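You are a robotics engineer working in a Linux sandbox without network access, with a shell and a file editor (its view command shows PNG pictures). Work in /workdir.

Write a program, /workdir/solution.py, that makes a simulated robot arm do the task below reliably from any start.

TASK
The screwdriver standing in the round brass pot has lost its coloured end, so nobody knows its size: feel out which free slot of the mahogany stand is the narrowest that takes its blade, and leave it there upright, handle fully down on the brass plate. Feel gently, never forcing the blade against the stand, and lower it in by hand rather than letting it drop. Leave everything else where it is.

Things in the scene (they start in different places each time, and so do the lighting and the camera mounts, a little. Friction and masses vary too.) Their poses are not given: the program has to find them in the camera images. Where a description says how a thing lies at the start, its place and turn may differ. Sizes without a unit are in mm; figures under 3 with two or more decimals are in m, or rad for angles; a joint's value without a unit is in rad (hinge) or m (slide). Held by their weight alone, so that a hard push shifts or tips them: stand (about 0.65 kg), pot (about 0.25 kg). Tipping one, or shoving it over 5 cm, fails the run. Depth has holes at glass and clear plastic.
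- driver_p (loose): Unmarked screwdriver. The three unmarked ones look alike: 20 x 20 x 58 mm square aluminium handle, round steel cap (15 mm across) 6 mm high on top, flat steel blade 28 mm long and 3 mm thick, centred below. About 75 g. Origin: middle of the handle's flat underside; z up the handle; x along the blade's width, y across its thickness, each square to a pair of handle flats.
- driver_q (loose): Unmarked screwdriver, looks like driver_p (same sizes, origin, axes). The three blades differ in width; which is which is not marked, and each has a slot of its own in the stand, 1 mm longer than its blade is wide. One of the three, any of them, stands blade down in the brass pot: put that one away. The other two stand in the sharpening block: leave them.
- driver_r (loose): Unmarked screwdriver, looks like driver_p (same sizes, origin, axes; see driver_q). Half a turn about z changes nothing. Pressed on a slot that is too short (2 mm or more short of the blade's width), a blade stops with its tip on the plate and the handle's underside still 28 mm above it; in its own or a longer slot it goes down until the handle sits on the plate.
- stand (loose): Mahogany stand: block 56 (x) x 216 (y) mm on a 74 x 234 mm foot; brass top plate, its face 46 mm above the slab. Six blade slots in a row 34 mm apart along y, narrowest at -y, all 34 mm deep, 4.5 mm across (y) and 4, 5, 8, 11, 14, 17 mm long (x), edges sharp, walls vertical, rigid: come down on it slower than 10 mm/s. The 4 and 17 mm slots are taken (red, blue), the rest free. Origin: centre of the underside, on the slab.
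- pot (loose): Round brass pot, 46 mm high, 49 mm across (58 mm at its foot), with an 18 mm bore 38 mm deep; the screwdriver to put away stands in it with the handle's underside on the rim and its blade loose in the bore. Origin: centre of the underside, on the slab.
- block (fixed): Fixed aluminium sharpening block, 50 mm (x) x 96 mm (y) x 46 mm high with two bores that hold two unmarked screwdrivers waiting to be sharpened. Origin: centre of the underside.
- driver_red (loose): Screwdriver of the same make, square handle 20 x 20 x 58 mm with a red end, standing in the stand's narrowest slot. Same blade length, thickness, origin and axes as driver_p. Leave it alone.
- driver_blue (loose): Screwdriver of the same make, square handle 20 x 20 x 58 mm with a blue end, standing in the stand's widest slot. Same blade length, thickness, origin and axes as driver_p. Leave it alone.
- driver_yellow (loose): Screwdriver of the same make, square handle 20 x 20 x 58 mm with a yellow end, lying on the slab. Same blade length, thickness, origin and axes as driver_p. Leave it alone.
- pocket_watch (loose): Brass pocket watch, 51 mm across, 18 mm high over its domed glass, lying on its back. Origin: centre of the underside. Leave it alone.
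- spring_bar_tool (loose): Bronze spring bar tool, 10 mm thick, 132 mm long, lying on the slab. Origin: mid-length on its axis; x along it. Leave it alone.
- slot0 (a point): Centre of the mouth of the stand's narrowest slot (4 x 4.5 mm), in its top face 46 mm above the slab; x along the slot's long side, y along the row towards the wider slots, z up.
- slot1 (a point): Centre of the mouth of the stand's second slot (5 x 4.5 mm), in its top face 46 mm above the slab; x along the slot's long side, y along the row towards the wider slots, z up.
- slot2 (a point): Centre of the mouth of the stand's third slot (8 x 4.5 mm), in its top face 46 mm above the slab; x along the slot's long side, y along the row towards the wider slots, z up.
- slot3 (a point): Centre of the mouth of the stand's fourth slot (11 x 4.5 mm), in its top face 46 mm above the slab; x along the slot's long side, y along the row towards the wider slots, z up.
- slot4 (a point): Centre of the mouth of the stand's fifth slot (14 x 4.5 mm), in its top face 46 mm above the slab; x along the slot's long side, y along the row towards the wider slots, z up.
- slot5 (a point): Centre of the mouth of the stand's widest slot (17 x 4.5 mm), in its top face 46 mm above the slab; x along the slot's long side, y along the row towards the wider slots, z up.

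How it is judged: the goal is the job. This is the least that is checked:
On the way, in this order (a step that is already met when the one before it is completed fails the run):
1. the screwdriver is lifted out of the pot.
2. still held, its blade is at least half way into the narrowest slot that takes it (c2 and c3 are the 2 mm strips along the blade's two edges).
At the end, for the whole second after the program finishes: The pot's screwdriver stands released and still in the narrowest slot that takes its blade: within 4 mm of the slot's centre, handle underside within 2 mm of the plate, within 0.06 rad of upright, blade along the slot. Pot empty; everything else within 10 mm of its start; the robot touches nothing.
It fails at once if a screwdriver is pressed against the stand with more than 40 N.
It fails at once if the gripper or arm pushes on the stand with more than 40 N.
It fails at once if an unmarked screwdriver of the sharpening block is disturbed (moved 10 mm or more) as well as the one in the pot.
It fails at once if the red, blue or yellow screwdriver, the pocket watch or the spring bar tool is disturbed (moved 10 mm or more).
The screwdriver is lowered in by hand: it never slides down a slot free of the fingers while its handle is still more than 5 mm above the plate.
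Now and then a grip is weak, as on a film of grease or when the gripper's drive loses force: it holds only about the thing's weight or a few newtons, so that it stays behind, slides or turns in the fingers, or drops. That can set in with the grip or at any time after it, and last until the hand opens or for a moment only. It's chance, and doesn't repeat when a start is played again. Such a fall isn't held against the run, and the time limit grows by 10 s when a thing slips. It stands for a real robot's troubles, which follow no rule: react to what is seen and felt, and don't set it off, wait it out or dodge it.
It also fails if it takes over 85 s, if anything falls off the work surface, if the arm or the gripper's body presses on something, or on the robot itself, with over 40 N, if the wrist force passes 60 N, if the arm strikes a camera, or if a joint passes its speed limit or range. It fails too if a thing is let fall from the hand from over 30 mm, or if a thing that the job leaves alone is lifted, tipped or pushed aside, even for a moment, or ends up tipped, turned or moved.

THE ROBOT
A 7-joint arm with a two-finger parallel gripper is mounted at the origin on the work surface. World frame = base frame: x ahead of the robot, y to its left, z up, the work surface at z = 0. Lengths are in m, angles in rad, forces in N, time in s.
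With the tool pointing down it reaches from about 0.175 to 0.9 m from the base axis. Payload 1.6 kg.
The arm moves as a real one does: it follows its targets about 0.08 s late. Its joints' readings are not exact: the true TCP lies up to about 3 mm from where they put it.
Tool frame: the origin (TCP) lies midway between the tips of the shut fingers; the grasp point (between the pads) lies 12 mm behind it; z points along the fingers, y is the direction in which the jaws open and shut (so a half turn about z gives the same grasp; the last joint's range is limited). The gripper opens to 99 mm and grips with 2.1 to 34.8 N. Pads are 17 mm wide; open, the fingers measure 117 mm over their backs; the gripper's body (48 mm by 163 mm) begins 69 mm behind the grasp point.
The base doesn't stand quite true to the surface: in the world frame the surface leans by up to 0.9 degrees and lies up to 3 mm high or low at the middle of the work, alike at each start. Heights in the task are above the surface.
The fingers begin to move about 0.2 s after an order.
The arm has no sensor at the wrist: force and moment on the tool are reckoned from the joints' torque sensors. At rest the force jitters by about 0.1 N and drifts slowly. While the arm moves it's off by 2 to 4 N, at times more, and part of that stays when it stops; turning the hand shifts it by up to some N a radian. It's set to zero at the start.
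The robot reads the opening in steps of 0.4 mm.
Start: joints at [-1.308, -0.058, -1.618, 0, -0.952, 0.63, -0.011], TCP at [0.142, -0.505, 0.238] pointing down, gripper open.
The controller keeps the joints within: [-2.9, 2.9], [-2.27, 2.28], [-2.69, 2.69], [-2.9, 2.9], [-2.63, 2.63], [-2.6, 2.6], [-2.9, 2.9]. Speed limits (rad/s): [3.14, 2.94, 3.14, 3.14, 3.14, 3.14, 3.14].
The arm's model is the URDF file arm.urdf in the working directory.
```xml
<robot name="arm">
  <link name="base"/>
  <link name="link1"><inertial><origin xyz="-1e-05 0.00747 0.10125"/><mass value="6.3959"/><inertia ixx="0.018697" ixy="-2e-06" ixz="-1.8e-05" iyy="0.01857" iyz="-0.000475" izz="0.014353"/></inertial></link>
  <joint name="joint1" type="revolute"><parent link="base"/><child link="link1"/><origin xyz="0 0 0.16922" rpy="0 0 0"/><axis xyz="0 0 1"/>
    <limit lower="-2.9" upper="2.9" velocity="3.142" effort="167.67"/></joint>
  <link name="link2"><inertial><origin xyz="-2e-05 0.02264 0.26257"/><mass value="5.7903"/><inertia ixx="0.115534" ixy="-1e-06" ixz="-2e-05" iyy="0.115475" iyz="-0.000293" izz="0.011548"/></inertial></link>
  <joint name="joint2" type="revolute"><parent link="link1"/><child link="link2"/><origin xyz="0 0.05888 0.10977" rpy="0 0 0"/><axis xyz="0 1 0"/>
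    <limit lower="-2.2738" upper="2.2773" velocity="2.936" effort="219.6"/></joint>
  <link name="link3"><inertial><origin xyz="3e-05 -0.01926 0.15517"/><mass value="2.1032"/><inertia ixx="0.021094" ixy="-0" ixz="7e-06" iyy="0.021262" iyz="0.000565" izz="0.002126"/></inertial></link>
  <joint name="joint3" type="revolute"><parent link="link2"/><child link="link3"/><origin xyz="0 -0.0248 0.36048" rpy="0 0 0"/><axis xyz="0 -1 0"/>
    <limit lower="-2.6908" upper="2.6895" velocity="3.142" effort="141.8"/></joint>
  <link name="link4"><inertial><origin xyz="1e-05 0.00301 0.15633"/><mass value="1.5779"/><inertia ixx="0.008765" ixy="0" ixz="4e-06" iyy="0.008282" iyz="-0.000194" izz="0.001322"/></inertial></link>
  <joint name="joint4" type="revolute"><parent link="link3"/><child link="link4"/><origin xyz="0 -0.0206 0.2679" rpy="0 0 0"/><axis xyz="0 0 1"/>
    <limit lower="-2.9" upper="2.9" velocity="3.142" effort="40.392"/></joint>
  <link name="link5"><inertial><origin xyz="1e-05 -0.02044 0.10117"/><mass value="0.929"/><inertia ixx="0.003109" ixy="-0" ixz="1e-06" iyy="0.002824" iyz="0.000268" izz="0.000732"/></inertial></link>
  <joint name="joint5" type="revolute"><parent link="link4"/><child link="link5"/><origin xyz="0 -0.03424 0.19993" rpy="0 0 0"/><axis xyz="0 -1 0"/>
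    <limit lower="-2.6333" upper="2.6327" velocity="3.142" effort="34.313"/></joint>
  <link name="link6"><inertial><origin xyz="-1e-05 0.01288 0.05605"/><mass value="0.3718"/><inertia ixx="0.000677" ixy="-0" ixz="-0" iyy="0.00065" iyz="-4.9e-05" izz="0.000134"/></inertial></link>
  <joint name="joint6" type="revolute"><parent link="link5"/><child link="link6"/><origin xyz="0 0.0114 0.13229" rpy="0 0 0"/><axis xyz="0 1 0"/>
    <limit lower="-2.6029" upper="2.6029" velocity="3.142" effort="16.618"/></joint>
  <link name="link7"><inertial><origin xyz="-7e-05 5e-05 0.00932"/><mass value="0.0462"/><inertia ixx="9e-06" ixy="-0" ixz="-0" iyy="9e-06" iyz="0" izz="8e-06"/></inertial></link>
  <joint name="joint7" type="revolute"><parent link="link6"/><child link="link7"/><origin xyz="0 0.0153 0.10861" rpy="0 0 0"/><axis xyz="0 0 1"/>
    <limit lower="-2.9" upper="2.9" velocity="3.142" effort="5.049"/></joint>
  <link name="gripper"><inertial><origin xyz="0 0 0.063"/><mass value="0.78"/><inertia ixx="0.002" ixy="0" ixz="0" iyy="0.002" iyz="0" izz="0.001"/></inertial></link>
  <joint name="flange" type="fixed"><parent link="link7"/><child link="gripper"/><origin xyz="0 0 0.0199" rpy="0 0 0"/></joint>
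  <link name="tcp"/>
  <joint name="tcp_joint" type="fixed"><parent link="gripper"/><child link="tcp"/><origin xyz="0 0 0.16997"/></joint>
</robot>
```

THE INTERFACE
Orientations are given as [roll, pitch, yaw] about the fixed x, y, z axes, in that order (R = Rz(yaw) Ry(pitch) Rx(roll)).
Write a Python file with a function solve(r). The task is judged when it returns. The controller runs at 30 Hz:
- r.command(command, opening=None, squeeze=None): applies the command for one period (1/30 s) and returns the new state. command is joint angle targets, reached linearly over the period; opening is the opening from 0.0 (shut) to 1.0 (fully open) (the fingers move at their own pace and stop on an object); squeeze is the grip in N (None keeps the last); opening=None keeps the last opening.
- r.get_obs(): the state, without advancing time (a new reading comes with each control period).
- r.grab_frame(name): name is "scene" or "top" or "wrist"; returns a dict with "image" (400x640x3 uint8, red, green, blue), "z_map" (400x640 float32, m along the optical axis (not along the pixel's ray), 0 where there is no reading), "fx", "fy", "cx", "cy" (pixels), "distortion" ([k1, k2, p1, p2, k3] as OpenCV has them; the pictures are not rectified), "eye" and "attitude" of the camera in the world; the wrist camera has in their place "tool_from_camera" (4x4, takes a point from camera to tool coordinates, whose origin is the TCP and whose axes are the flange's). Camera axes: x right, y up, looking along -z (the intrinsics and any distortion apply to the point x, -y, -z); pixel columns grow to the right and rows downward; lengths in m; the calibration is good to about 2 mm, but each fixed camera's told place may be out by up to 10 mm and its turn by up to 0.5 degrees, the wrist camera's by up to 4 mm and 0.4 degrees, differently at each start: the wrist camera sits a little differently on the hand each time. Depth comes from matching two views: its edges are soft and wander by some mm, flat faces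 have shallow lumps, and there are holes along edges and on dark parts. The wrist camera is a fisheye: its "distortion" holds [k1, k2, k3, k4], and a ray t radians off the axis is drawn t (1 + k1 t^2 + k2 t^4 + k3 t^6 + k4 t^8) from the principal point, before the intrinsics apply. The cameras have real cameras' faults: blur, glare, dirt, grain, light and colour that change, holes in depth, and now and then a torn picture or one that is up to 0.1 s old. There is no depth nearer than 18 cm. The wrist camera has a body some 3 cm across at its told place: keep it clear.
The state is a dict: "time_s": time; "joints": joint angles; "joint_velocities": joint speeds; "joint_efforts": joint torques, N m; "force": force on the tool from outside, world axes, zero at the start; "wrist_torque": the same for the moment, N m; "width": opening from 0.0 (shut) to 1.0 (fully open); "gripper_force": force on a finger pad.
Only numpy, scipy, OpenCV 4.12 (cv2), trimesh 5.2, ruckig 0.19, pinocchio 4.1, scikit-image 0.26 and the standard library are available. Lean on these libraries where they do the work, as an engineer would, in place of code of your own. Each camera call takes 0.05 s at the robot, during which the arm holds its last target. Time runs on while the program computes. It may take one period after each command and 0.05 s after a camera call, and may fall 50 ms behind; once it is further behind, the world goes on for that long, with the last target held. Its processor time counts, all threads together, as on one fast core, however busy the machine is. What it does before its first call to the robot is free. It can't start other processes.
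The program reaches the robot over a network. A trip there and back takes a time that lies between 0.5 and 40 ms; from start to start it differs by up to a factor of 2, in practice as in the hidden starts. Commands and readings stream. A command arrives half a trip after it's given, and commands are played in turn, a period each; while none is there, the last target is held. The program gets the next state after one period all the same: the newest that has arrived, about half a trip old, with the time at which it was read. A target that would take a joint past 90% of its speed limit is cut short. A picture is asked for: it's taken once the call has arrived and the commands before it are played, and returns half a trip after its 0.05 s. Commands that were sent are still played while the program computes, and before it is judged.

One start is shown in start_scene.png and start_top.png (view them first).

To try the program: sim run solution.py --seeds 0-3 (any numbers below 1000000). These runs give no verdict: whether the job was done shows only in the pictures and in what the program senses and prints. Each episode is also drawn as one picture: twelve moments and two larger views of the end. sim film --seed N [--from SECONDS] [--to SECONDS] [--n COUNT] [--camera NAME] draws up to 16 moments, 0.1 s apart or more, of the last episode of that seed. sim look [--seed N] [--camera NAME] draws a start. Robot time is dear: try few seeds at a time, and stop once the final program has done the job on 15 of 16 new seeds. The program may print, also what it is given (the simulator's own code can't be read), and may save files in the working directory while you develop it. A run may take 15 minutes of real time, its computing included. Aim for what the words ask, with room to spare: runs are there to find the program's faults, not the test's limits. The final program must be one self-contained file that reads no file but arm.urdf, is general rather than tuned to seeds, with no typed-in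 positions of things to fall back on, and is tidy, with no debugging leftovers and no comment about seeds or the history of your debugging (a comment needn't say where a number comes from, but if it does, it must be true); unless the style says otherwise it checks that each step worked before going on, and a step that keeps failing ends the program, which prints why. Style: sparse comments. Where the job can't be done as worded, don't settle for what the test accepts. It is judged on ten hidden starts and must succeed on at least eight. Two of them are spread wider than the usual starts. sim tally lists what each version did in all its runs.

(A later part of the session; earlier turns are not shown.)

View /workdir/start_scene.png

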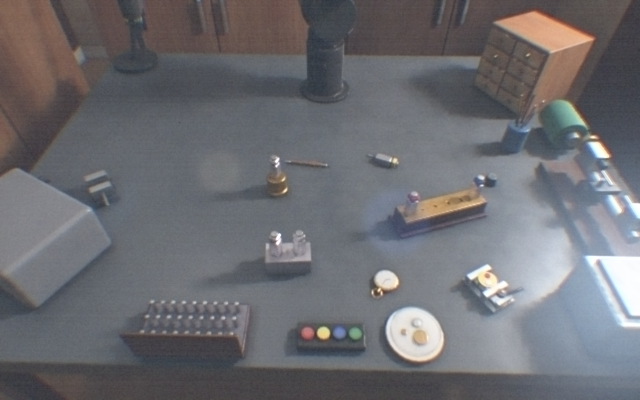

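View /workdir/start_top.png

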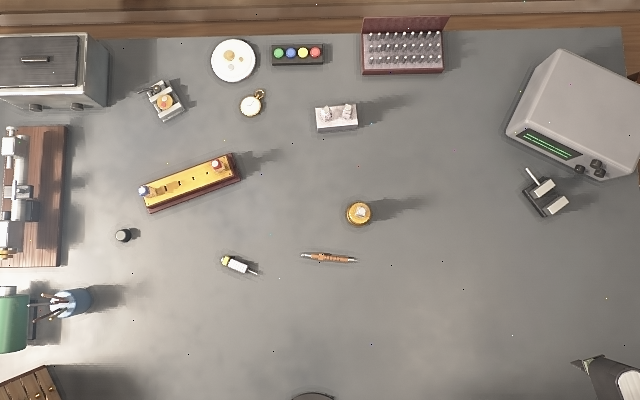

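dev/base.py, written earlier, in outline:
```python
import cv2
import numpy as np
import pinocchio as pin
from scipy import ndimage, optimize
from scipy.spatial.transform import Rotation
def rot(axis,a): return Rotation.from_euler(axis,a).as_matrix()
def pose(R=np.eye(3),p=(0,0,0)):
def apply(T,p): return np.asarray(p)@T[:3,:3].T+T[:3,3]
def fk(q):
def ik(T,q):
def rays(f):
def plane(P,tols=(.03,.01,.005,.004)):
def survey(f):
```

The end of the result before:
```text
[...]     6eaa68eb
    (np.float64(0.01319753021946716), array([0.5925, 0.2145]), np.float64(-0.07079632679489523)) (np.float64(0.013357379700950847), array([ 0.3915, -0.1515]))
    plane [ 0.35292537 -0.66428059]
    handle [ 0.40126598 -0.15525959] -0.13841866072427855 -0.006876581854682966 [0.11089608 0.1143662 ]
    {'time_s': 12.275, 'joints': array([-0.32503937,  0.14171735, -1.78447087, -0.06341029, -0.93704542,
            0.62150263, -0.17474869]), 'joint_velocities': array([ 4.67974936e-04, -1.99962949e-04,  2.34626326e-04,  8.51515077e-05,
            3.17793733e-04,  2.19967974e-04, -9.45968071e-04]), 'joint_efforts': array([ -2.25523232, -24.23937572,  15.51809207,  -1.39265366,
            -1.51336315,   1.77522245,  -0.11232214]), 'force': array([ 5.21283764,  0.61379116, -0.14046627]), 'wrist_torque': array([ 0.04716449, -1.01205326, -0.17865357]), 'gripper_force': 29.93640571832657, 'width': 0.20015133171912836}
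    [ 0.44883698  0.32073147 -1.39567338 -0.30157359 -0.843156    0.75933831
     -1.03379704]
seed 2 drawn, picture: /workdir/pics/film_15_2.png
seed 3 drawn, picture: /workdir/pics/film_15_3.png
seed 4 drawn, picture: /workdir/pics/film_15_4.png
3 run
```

```bash
cd /workdir; cat > dev/v3.py <<'E'
import sys,glob,pickle,time;sys.path.insert(0,'dev')
from base import *
for k,fn in enumerate(sorted(glob.glob('data/e2_*'))):
    d=pickle.load(open(fn,'rb'));I=[];last=None
    for f in d['fr']:
        if f['name']==last and last!='turn':continue
        last=f['name'];im=f['image'][...,::-1].copy();cv2.putText(im,last,(5,20),0,.7,(0,255,0),2);I.append(im)
    I=I[:15]
    cv2.imwrite(f'm{k}.png',np.vstack([np.hstack(I[i:i+3]) for i in range(0,15,3)]))
E
python dev/v3.py
```

View /workdir/m0.png

View /workdir/m2.png

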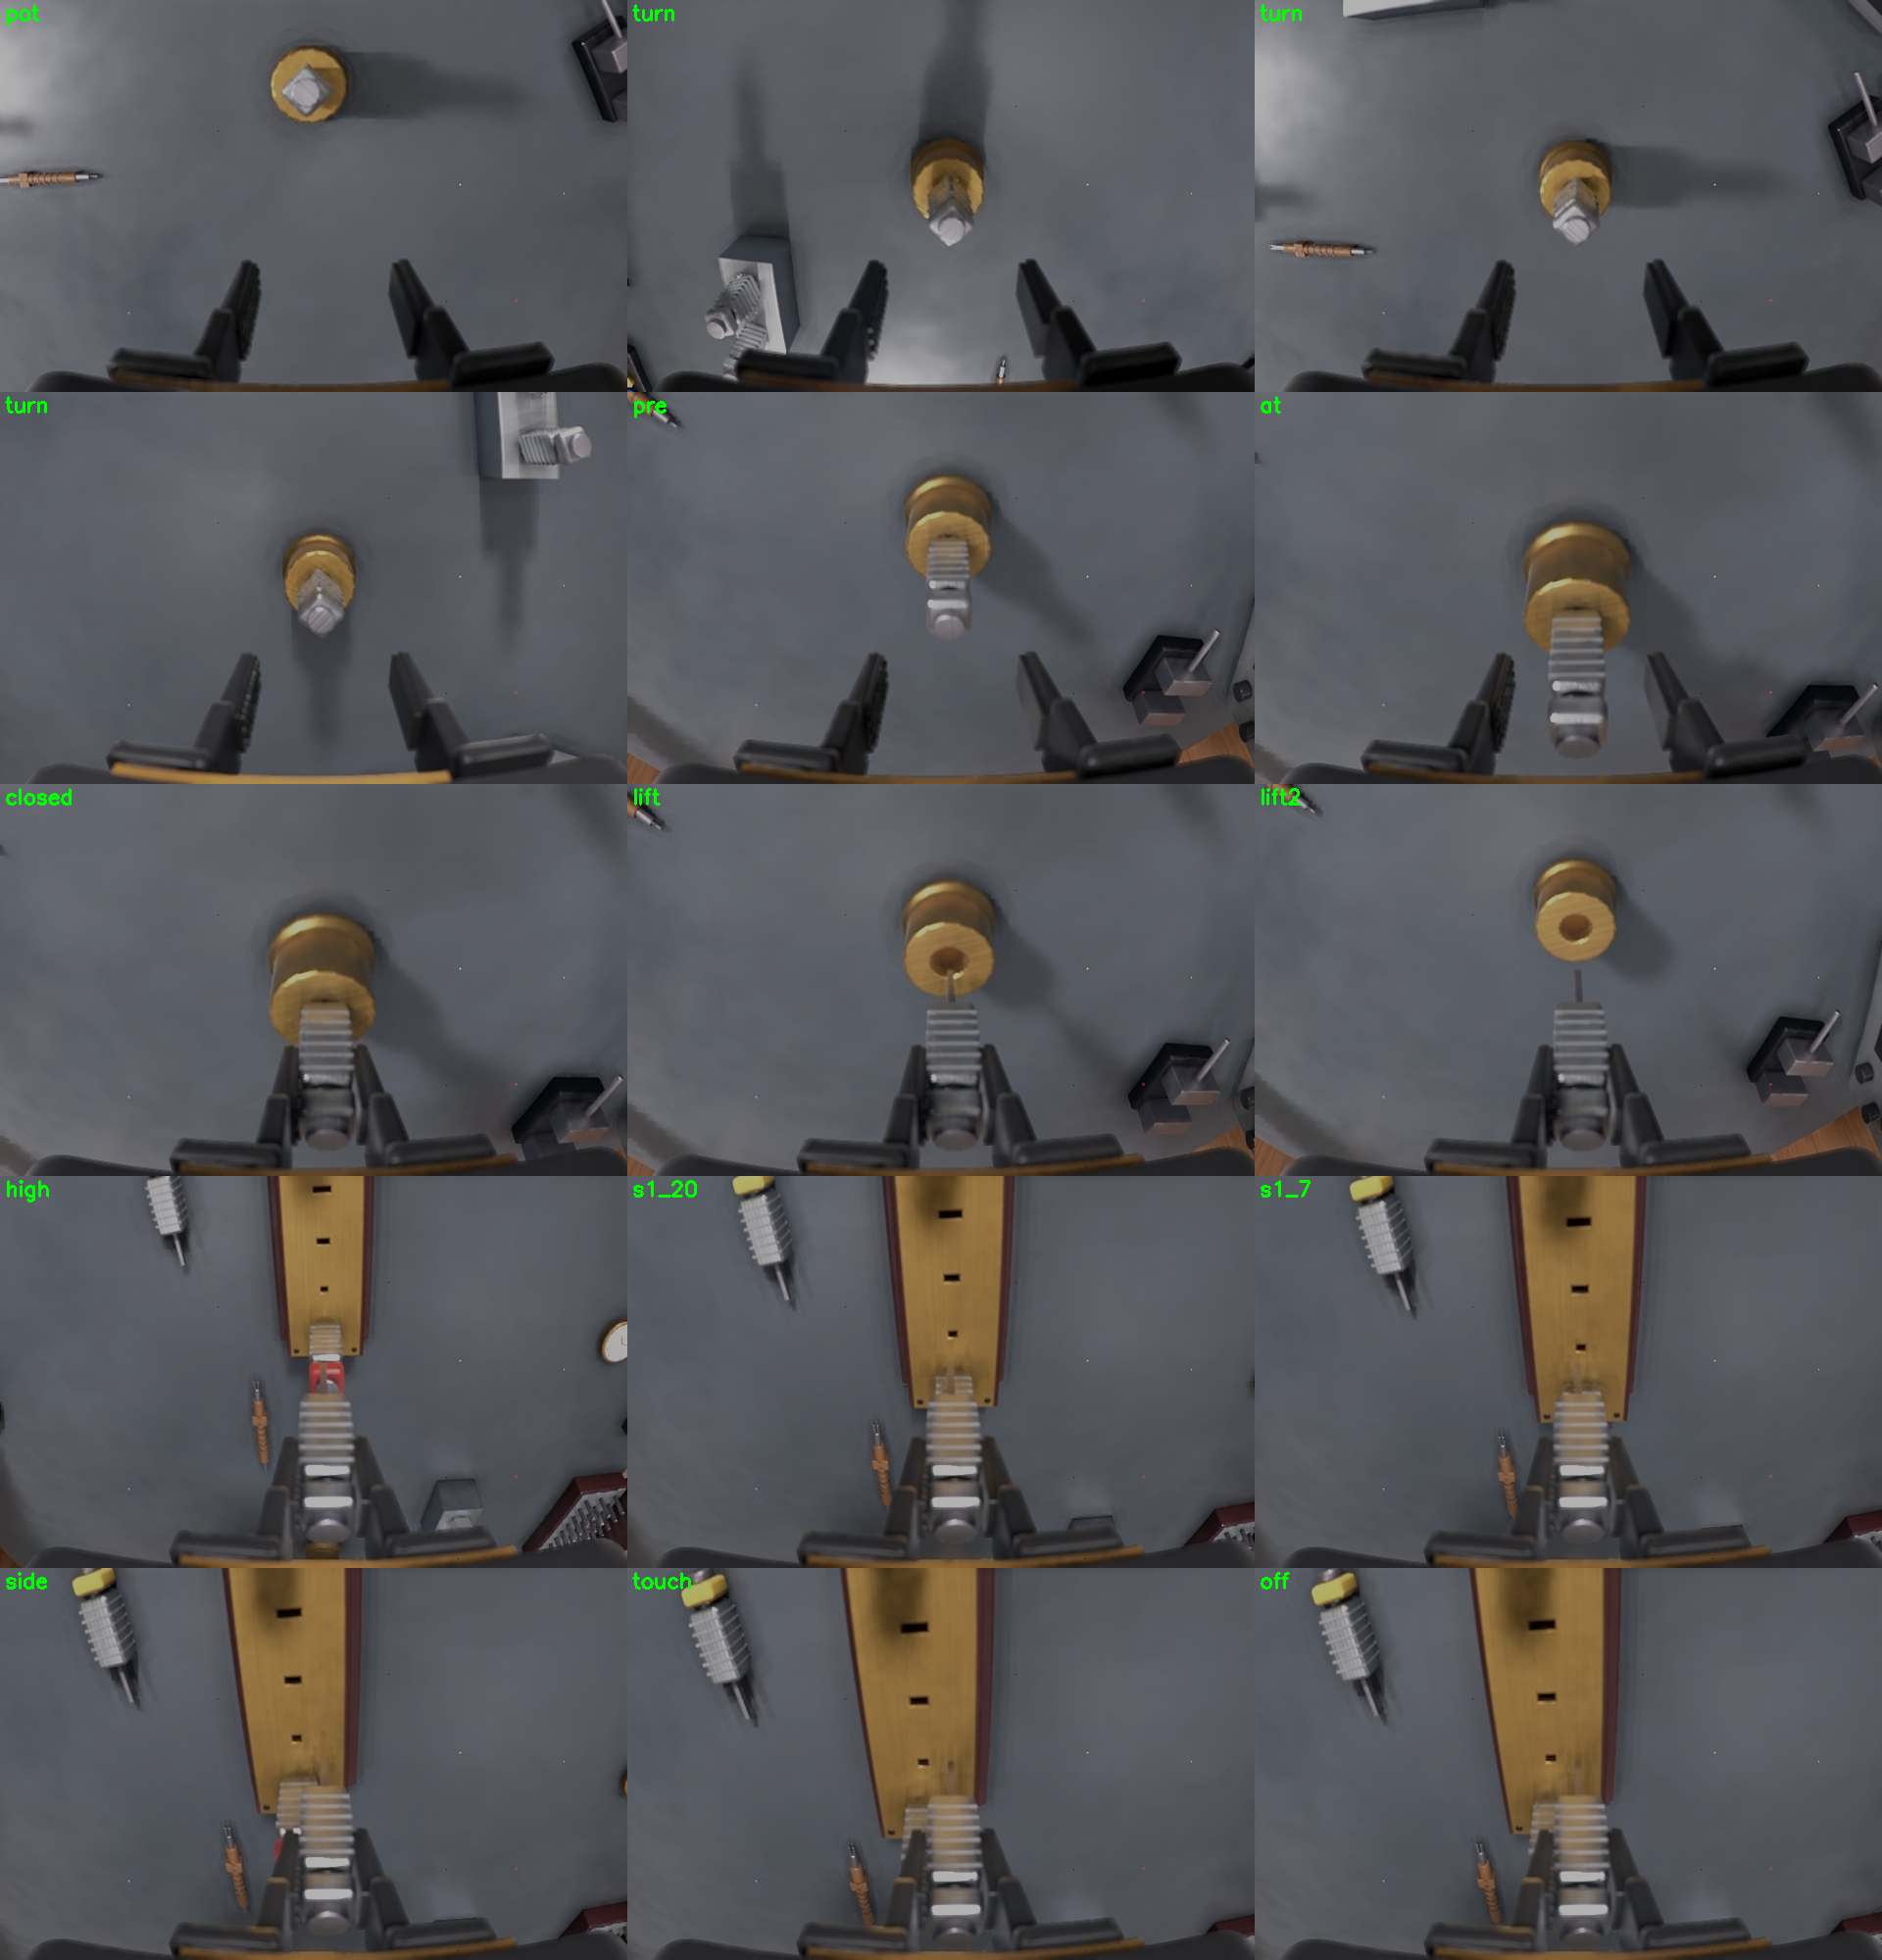

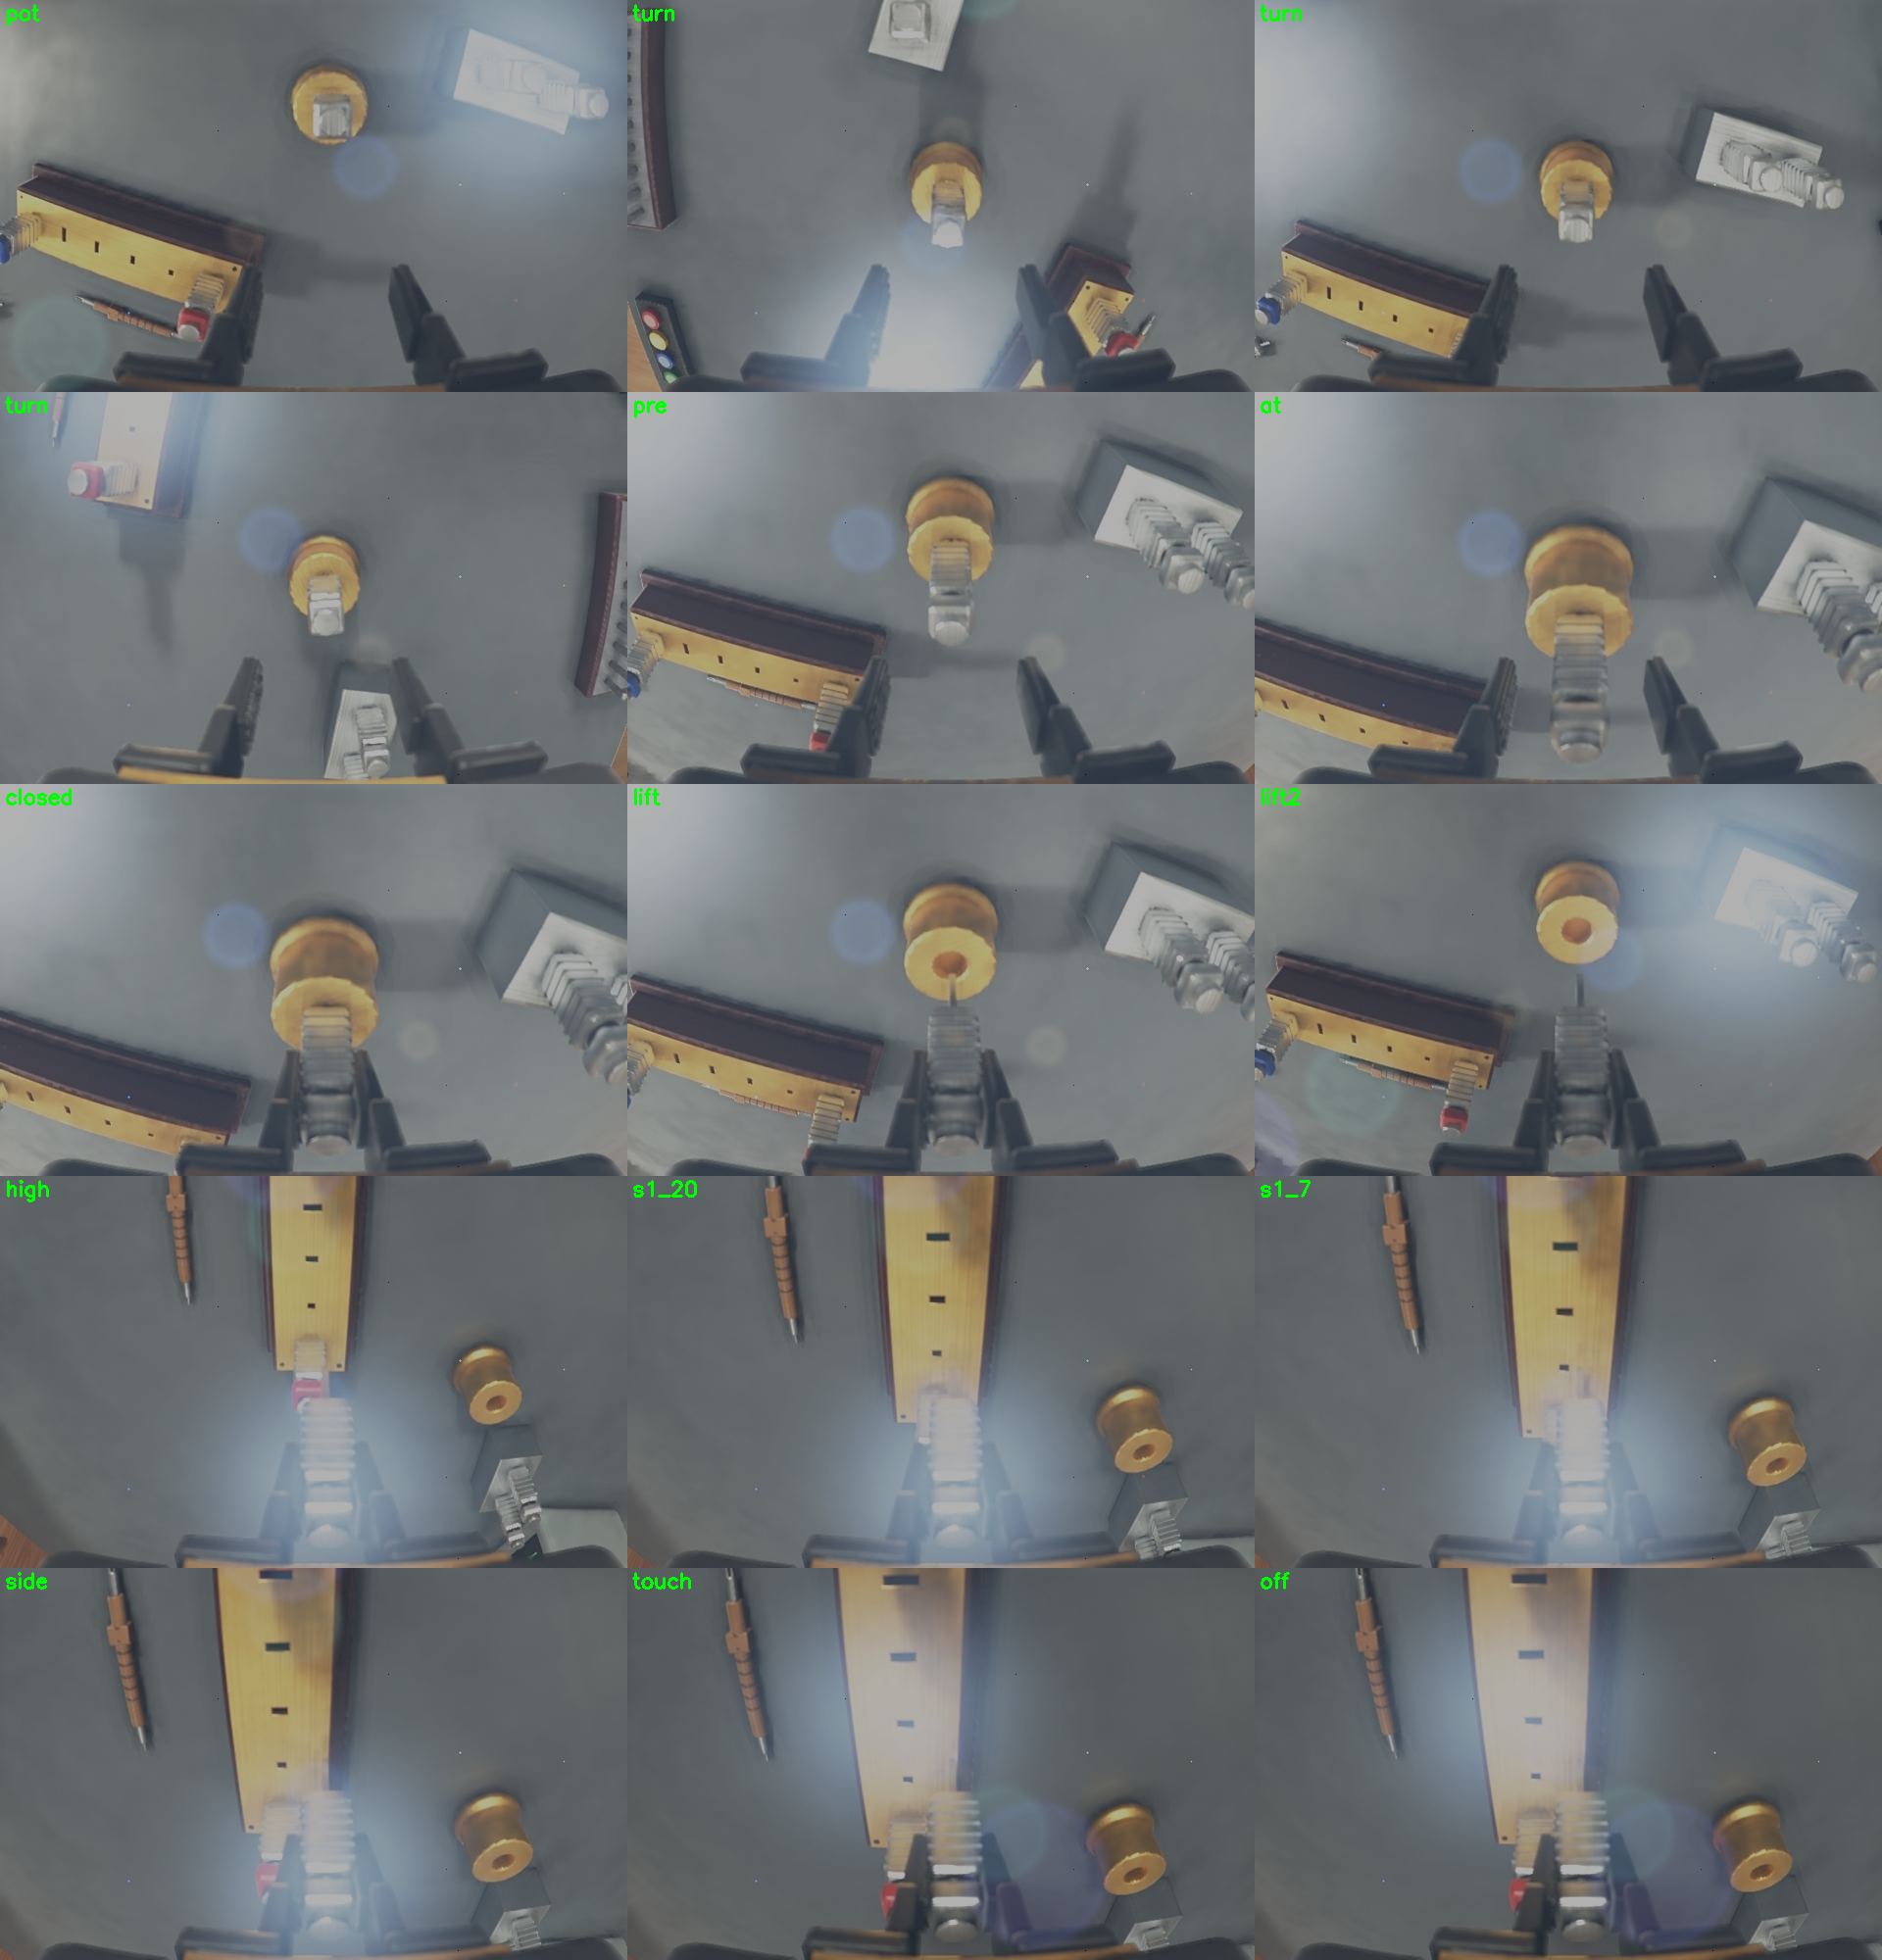

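```bash
cd /workdir; cat > dev/v4.py <<'E'
import sys,glob,pickle,time;sys.path.insert(0,'dev')
from base import *
np.set_printoptions(precision=2,suppress=True,linewidth=200)
rows=[]
for k,fn in enumerate(sorted(glob.glob('data/e2_*'))):
    d=pickle.load(open(fn,'rb'));F={f['name']:f for f in d['fr']}
    I=[cv2.resize(F[n]['image'][160:270,290:375,::-1],None,fx=4,fy=4,interpolation=cv2.INTER_CUBIC) for n in('lift','lift2','high','touch')]
    z=F['lift2']['z_map'][160:270,290:375];c=cv2.applyColorMap((np.clip((z-.17)/.15,0,1)*255).astype('u1'),cv2.COLORMAP_TURBO);c[z==0]=0
    rows.append(np.hstack(I+[cv2.resize(c,None,fx=4,fy=4,interpolation=0)]))
    print(fn)
    for q,o in d['log'][d['hit']-14:d['hit']+34:2]:
        print(round(o['time_s'],2),fk(q)[2,3]*1e3,(fk(np.array(o['joints']))[:3,3]-fk(q)[:3,3])*1e3,o['force'],o['wrist_torque'],o['width']*99)
cv2.imwrite('m.png',np.vstack(rows))
E
python dev/v4.py
```

View /workdir/m.png

```text
data/e2_4c188c85.pkl
24.77 89.36698989272837 [ 0.05 -0.    0.38] [-2.62 -1.49  1.4 ] [ 0.08  0.17 -0.15] 19.814981840193706
24.84 89.10032322393191 [0.04 0.02 0.35] [-2.58 -1.25  0.98] [ 0.1   0.17 -0.14] 19.814981840193706
24.91 88.83365655512365 [0.02 0.03 0.36] [-2.73 -1.24  1.09] [ 0.1   0.17 -0.16] 19.814981840193706
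24.98 88.56698988630399 [0.02 0.03 0.36] [-2.59 -1.04  1.09] [ 0.11  0.16 -0.15] 19.814981840193706
25.04 88.300323217473 [0.03 0.05 0.36] [-2.61 -0.5   1.12] [ 0.13  0.17 -0.16] 19.814981840193706
25.11 88.03365654863019 [0.01 0.07 0.34] [-2.79 -0.42  1.26] [ 0.13  0.16 -0.16] 19.814981840193706
25.18 87.76698987977541 [0.03 0.04 0.36] [-2.83 -0.64  1.25] [ 0.12  0.16 -0.16] 19.814981840193706
25.24 87.63365654534385 [0.   0.02 0.2 ] [-2.79 -0.33  1.08] [ 0.14  0.16 -0.17] 19.814981840193706
25.31 87.63365654534385 [ 0.01  0.02 -0.  ] [-2.63 -0.6   1.1 ] [ 0.13  0.14 -0.15] 19.814981840193706
25.38 87.63365654534385 [-0.01  0.   -0.08] [-2.58 -0.7   1.15] [ 0.12  0.14 -0.15] 19.814981840193706
25.44 87.63365654534385 [-0.01  0.03 -0.09] [-2.61 -0.64  1.15] [ 0.12  0.15 -0.15] 19.814981840193706
25.51 87.63365654534385 [-0.    0.02 -0.08] [-2.62 -0.7   1.24] [ 0.13  0.14 -0.15] 19.814981840193706
25.57 87.63365654534385 [-0.    0.02 -0.07] [-2.68 -0.66  1.11] [ 0.13  0.14 -0.15] 19.814981840193706
25.64 87.63365654534385 [ 0.01  0.01 -0.06] [-2.61 -0.65  1.14] [ 0.13  0.14 -0.15] 19.814981840193706
25.71 87.63365654534385 [ 0.    0.03 -0.07] [-2.66 -0.7   1.17] [ 0.12  0.14 -0.15] 19.814981840193706
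25.9 87.66825482926168 [-0.01  0.03 -0.1 ] [-2.65 -0.68  1.2 ] [ 0.12  0.14 -0.16] 19.814981840193706
25.97 87.86289002823378 [ 0.01  0.01 -0.3 ] [-2.47 -0.56  0.87] [ 0.15  0.14 -0.15] 19.814981840193706
26.03 88.26328751413016 [-0.   -0.01 -0.72] [-2.72 -0.6   0.78] [ 0.17  0.15 -0.15] 19.814981840193706
26.1 88.82372171188285 [ 0.   -0.01 -1.23] [-2.64 -0.46 -0.1 ] [ 0.21  0.16 -0.15] 19.814981840193706
26.17 89.44359687167783 [ 0.05  0.   -1.66] [-2.24 -0.44 -1.67] [ 0.3   0.1  -0.13] 19.814981840193706
26.23 90.00402832617118 [-0.23 -0.18 -1.81] [-2.77 -0.5  -1.91] [ 0.29  0.13 -0.16] 19.814981840193706
26.3 90.40442269831104 [-0.29 -0.27 -1.47] [-2.95 -0.74 -2.33] [ 0.31  0.13 -0.18] 19.814981840193706
26.37 90.59905664645726 [-0.09 -0.2  -0.85] [-2.77 -0.74 -2.09] [ 0.3   0.12 -0.16] 19.814981840193706
26.43 90.63365502885392 [ 0.08 -0.13 -0.3 ] [-2.48 -1.   -1.87] [ 0.28  0.11 -0.14] 19.814981840193706
data/e2_6eaa68eb.pkl
23.13 89.2471078385714 [-0.04  0.11  0.29] [7.53 6.26 0.38] [ 1.25 -1.17 -0.18] 19.814981840193706
23.2 88.98044117006948 [-0.03  0.1   0.33] [7.65 6.03 0.54] [ 1.21 -1.17 -0.17] 19.814981840193706
23.27 88.71377450156056 [-0.03  0.13  0.32] [7.52 5.91 0.84] [ 1.2  -1.15 -0.16] 19.814981840193706
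23.33 88.44710783304454 [-0.04  0.13  0.32] [7.29 5.72 0.93] [ 1.17 -1.1  -0.16] 19.814981840193706
23.4 88.18044116452143 [-0.04  0.13  0.32] [7.23 5.64 0.67] [ 1.15 -1.11 -0.16] 19.814981840193706
23.47 87.91377449599102 [-0.03  0.11  0.33] [7.27 5.66 0.8 ] [ 1.16 -1.12 -0.16] 19.814981840193706
23.53 87.64710782745378 [-0.04  0.13  0.33] [7.45 5.66 1.25] [ 1.11 -1.17 -0.15] 19.814981840193706
23.6 87.51377449318221 [0.02 0.09 0.41] [7.36 5.85 2.91] [ 1.06 -1.1  -0.17] 19.814981840193706
23.67 87.51377449318221 [0.06 0.07 0.39] [7.09 5.72 2.83] [ 1.02 -1.06 -0.16] 19.814981840193706
23.73 87.51377449318221 [0.09 0.07 0.42] [7.06 5.58 3.2 ] [ 0.99 -1.05 -0.17] 19.814981840193706
23.8 87.51377449318221 [0.09 0.08 0.38] [7.02 5.51 3.2 ] [ 0.96 -1.05 -0.17] 19.814981840193706
23.87 87.51377449318221 [0.08 0.07 0.36] [7.08 5.58 3.57] [ 0.95 -1.04 -0.17] 19.814981840193706
23.93 87.51377449318221 [0.07 0.09 0.34] [6.95 5.6  3.99] [ 0.94 -1.03 -0.18] 19.814981840193706
24.0 87.51377449318221 [0.08 0.1  0.36] [6.92 5.63 4.33] [ 0.93 -1.01 -0.18] 19.814981840193706
24.07 87.51377449318221 [0.09 0.08 0.33] [6.94 5.65 4.69] [ 0.9  -1.01 -0.18] 19.814981840193706
24.26 87.54837280192606 [0.11 0.02 0.29] [6.53 5.96 5.6 ] [ 0.92 -0.93 -0.2 ] 19.814981840193706
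24.32 87.74300791813904 [0.09 0.04 0.08] [6.55 6.03 5.67] [ 0.93 -0.92 -0.2 ] 19.814981840193706
24.39 88.14340503654611 [ 0.12  0.02 -0.31] [6.61 6.09 5.62] [ 0.94 -0.94 -0.19] 19.814981840193706
24.46 88.70383883304208 [ 0.11  0.   -0.86] [6.59 6.17 5.66] [ 0.95 -0.94 -0.2 ] 19.814981840193706
24.52 89.3237139476433 [ 0.12  0.02 -1.46] [6.78 5.95 4.19] [ 1.   -0.99 -0.19] 19.814981840193706
24.59 89.88414581432467 [ 0.17  0.   -1.88] [7.32 5.71 1.07] [ 1.14 -1.11 -0.15] 19.814981840193706
24.66 90.28454075041714 [-0.05 -0.15 -2.  ] [7.78 6.   0.81] [ 1.19 -1.19 -0.17] 19.814981840193706
24.73 90.47917500638906 [-0.36 -0.41 -1.77] [7.45 5.84 0.59] [ 1.19 -1.15 -0.16] 19.814981840193706
24.79 90.51377339882255 [-0.26 -0.31 -1.17] [7.9  5.71 0.39] [ 1.16 -1.22 -0.15] 19.814981840193706
data/e2_fa87821a.pkl
22.77 94.98841253892506 [0.   0.06 0.32] [-2.21  0.19 -1.86] [ 0.16 -0.23  0.07] 19.814981840193706
22.83 94.72174587031978 [0.01 0.06 0.33] [-2.34  0.6  -1.92] [ 0.15 -0.24  0.05] 19.814981840193706
22.9 94.45507920170144 [0.02 0.08 0.31] [-2.02  0.68 -1.7 ] [ 0.15 -0.21  0.04] 19.814981840193706
22.97 94.18841253307012 [-0.    0.06  0.3 ] [-2.12  0.73 -1.61] [ 0.15 -0.22  0.03] 19.814981840193706
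23.03 93.9217458644252 [0.01 0.09 0.32] [-2.03  0.78 -1.32] [ 0.17 -0.19  0.02] 19.814981840193706
23.1 93.65507919576693 [0.03 0.04 0.42] [-2.44  1.03  0.8 ] [ 0.11 -0.13  0.04] 19.814981840193706
23.17 93.3884125270956 [ 0.04 -0.04  0.6 ] [-2.7   0.81  1.41] [ 0.08 -0.08  0.04] 19.814981840193706
23.23 93.2550791927551 [ 0.05 -0.04  0.58] [-2.82  1.03  1.69] [ 0.08 -0.03  0.02] 19.814981840193706
23.3 93.2550791927551 [ 0.04 -0.06  0.34] [-2.96  1.17  1.75] [ 0.07 -0.05  0.02] 19.814981840193706
23.37 93.2550791927551 [ 0.04 -0.08  0.2 ] [-3.04  1.34  1.83] [ 0.07 -0.05  0.01] 19.814981840193706
23.43 93.2550791927551 [ 0.03 -0.1   0.16] [-3.08  1.15  1.73] [ 0.08 -0.05  0.02] 19.814981840193706
23.5 93.2550791927551 [ 0.03 -0.12  0.15] [-3.23  1.11  1.92] [ 0.08 -0.04  0.03] 19.814981840193706
23.57 93.2550791927551 [ 0.01 -0.11  0.14] [-3.14  1.07  1.9 ] [ 0.07 -0.03  0.02] 19.814981840193706
23.63 93.2550791927551 [ 0.02 -0.12  0.12] [-3.21  1.14  1.87] [ 0.07 -0.05  0.02] 19.814981840193706
23.7 93.2550791927551 [ 0.02 -0.11  0.11] [-3.23  1.14  1.97] [ 0.07 -0.04  0.02] 19.814981840193706
23.88 93.28967746516673 [ 0.01 -0.12  0.02] [-3.21  1.01  2.23] [ 0.09 -0.03  0.04] 19.814981840193706
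23.95 93.48431261590397 [ 0.01 -0.11 -0.17] [-3.24  1.1   2.14] [ 0.08 -0.03  0.03] 19.814981840193706
24.02 93.88471002653492 [ 0.02 -0.1  -0.58] [-3.22  1.08  2.11] [ 0.09 -0.02  0.03] 19.814981840193706
24.08 94.44514415703645 [ 0.03 -0.1  -1.12] [-3.24  1.08  2.01] [ 0.09 -0.02  0.04] 19.814981840193706
24.15 95.06501929553151 [ 0.07 -0.09 -1.64] [-2.63  0.83 -0.31] [ 0.17 -0.15  0.05] 19.814981840193706
24.22 95.62545078610349 [-0.03 -0.07 -1.84] [-2.18  1.02 -0.47] [ 0.2  -0.15  0.03] 19.814981840193706
24.28 96.0258452272672 [-0.24 -0.09 -1.54] [-2.44  0.61 -0.79] [ 0.2  -0.16  0.06] 19.814981840193706
24.35 96.22047923650284 [-0.08 -0.08 -0.93] [-2.39  0.3  -0.54] [ 0.2  -0.15  0.07] 19.814981840193706
24.42 96.2550776469551 [ 0.1  -0.06 -0.38] [-2.49  0.2  -0.65] [ 0.2  -0.17  0.08] 19.814981840193706
```

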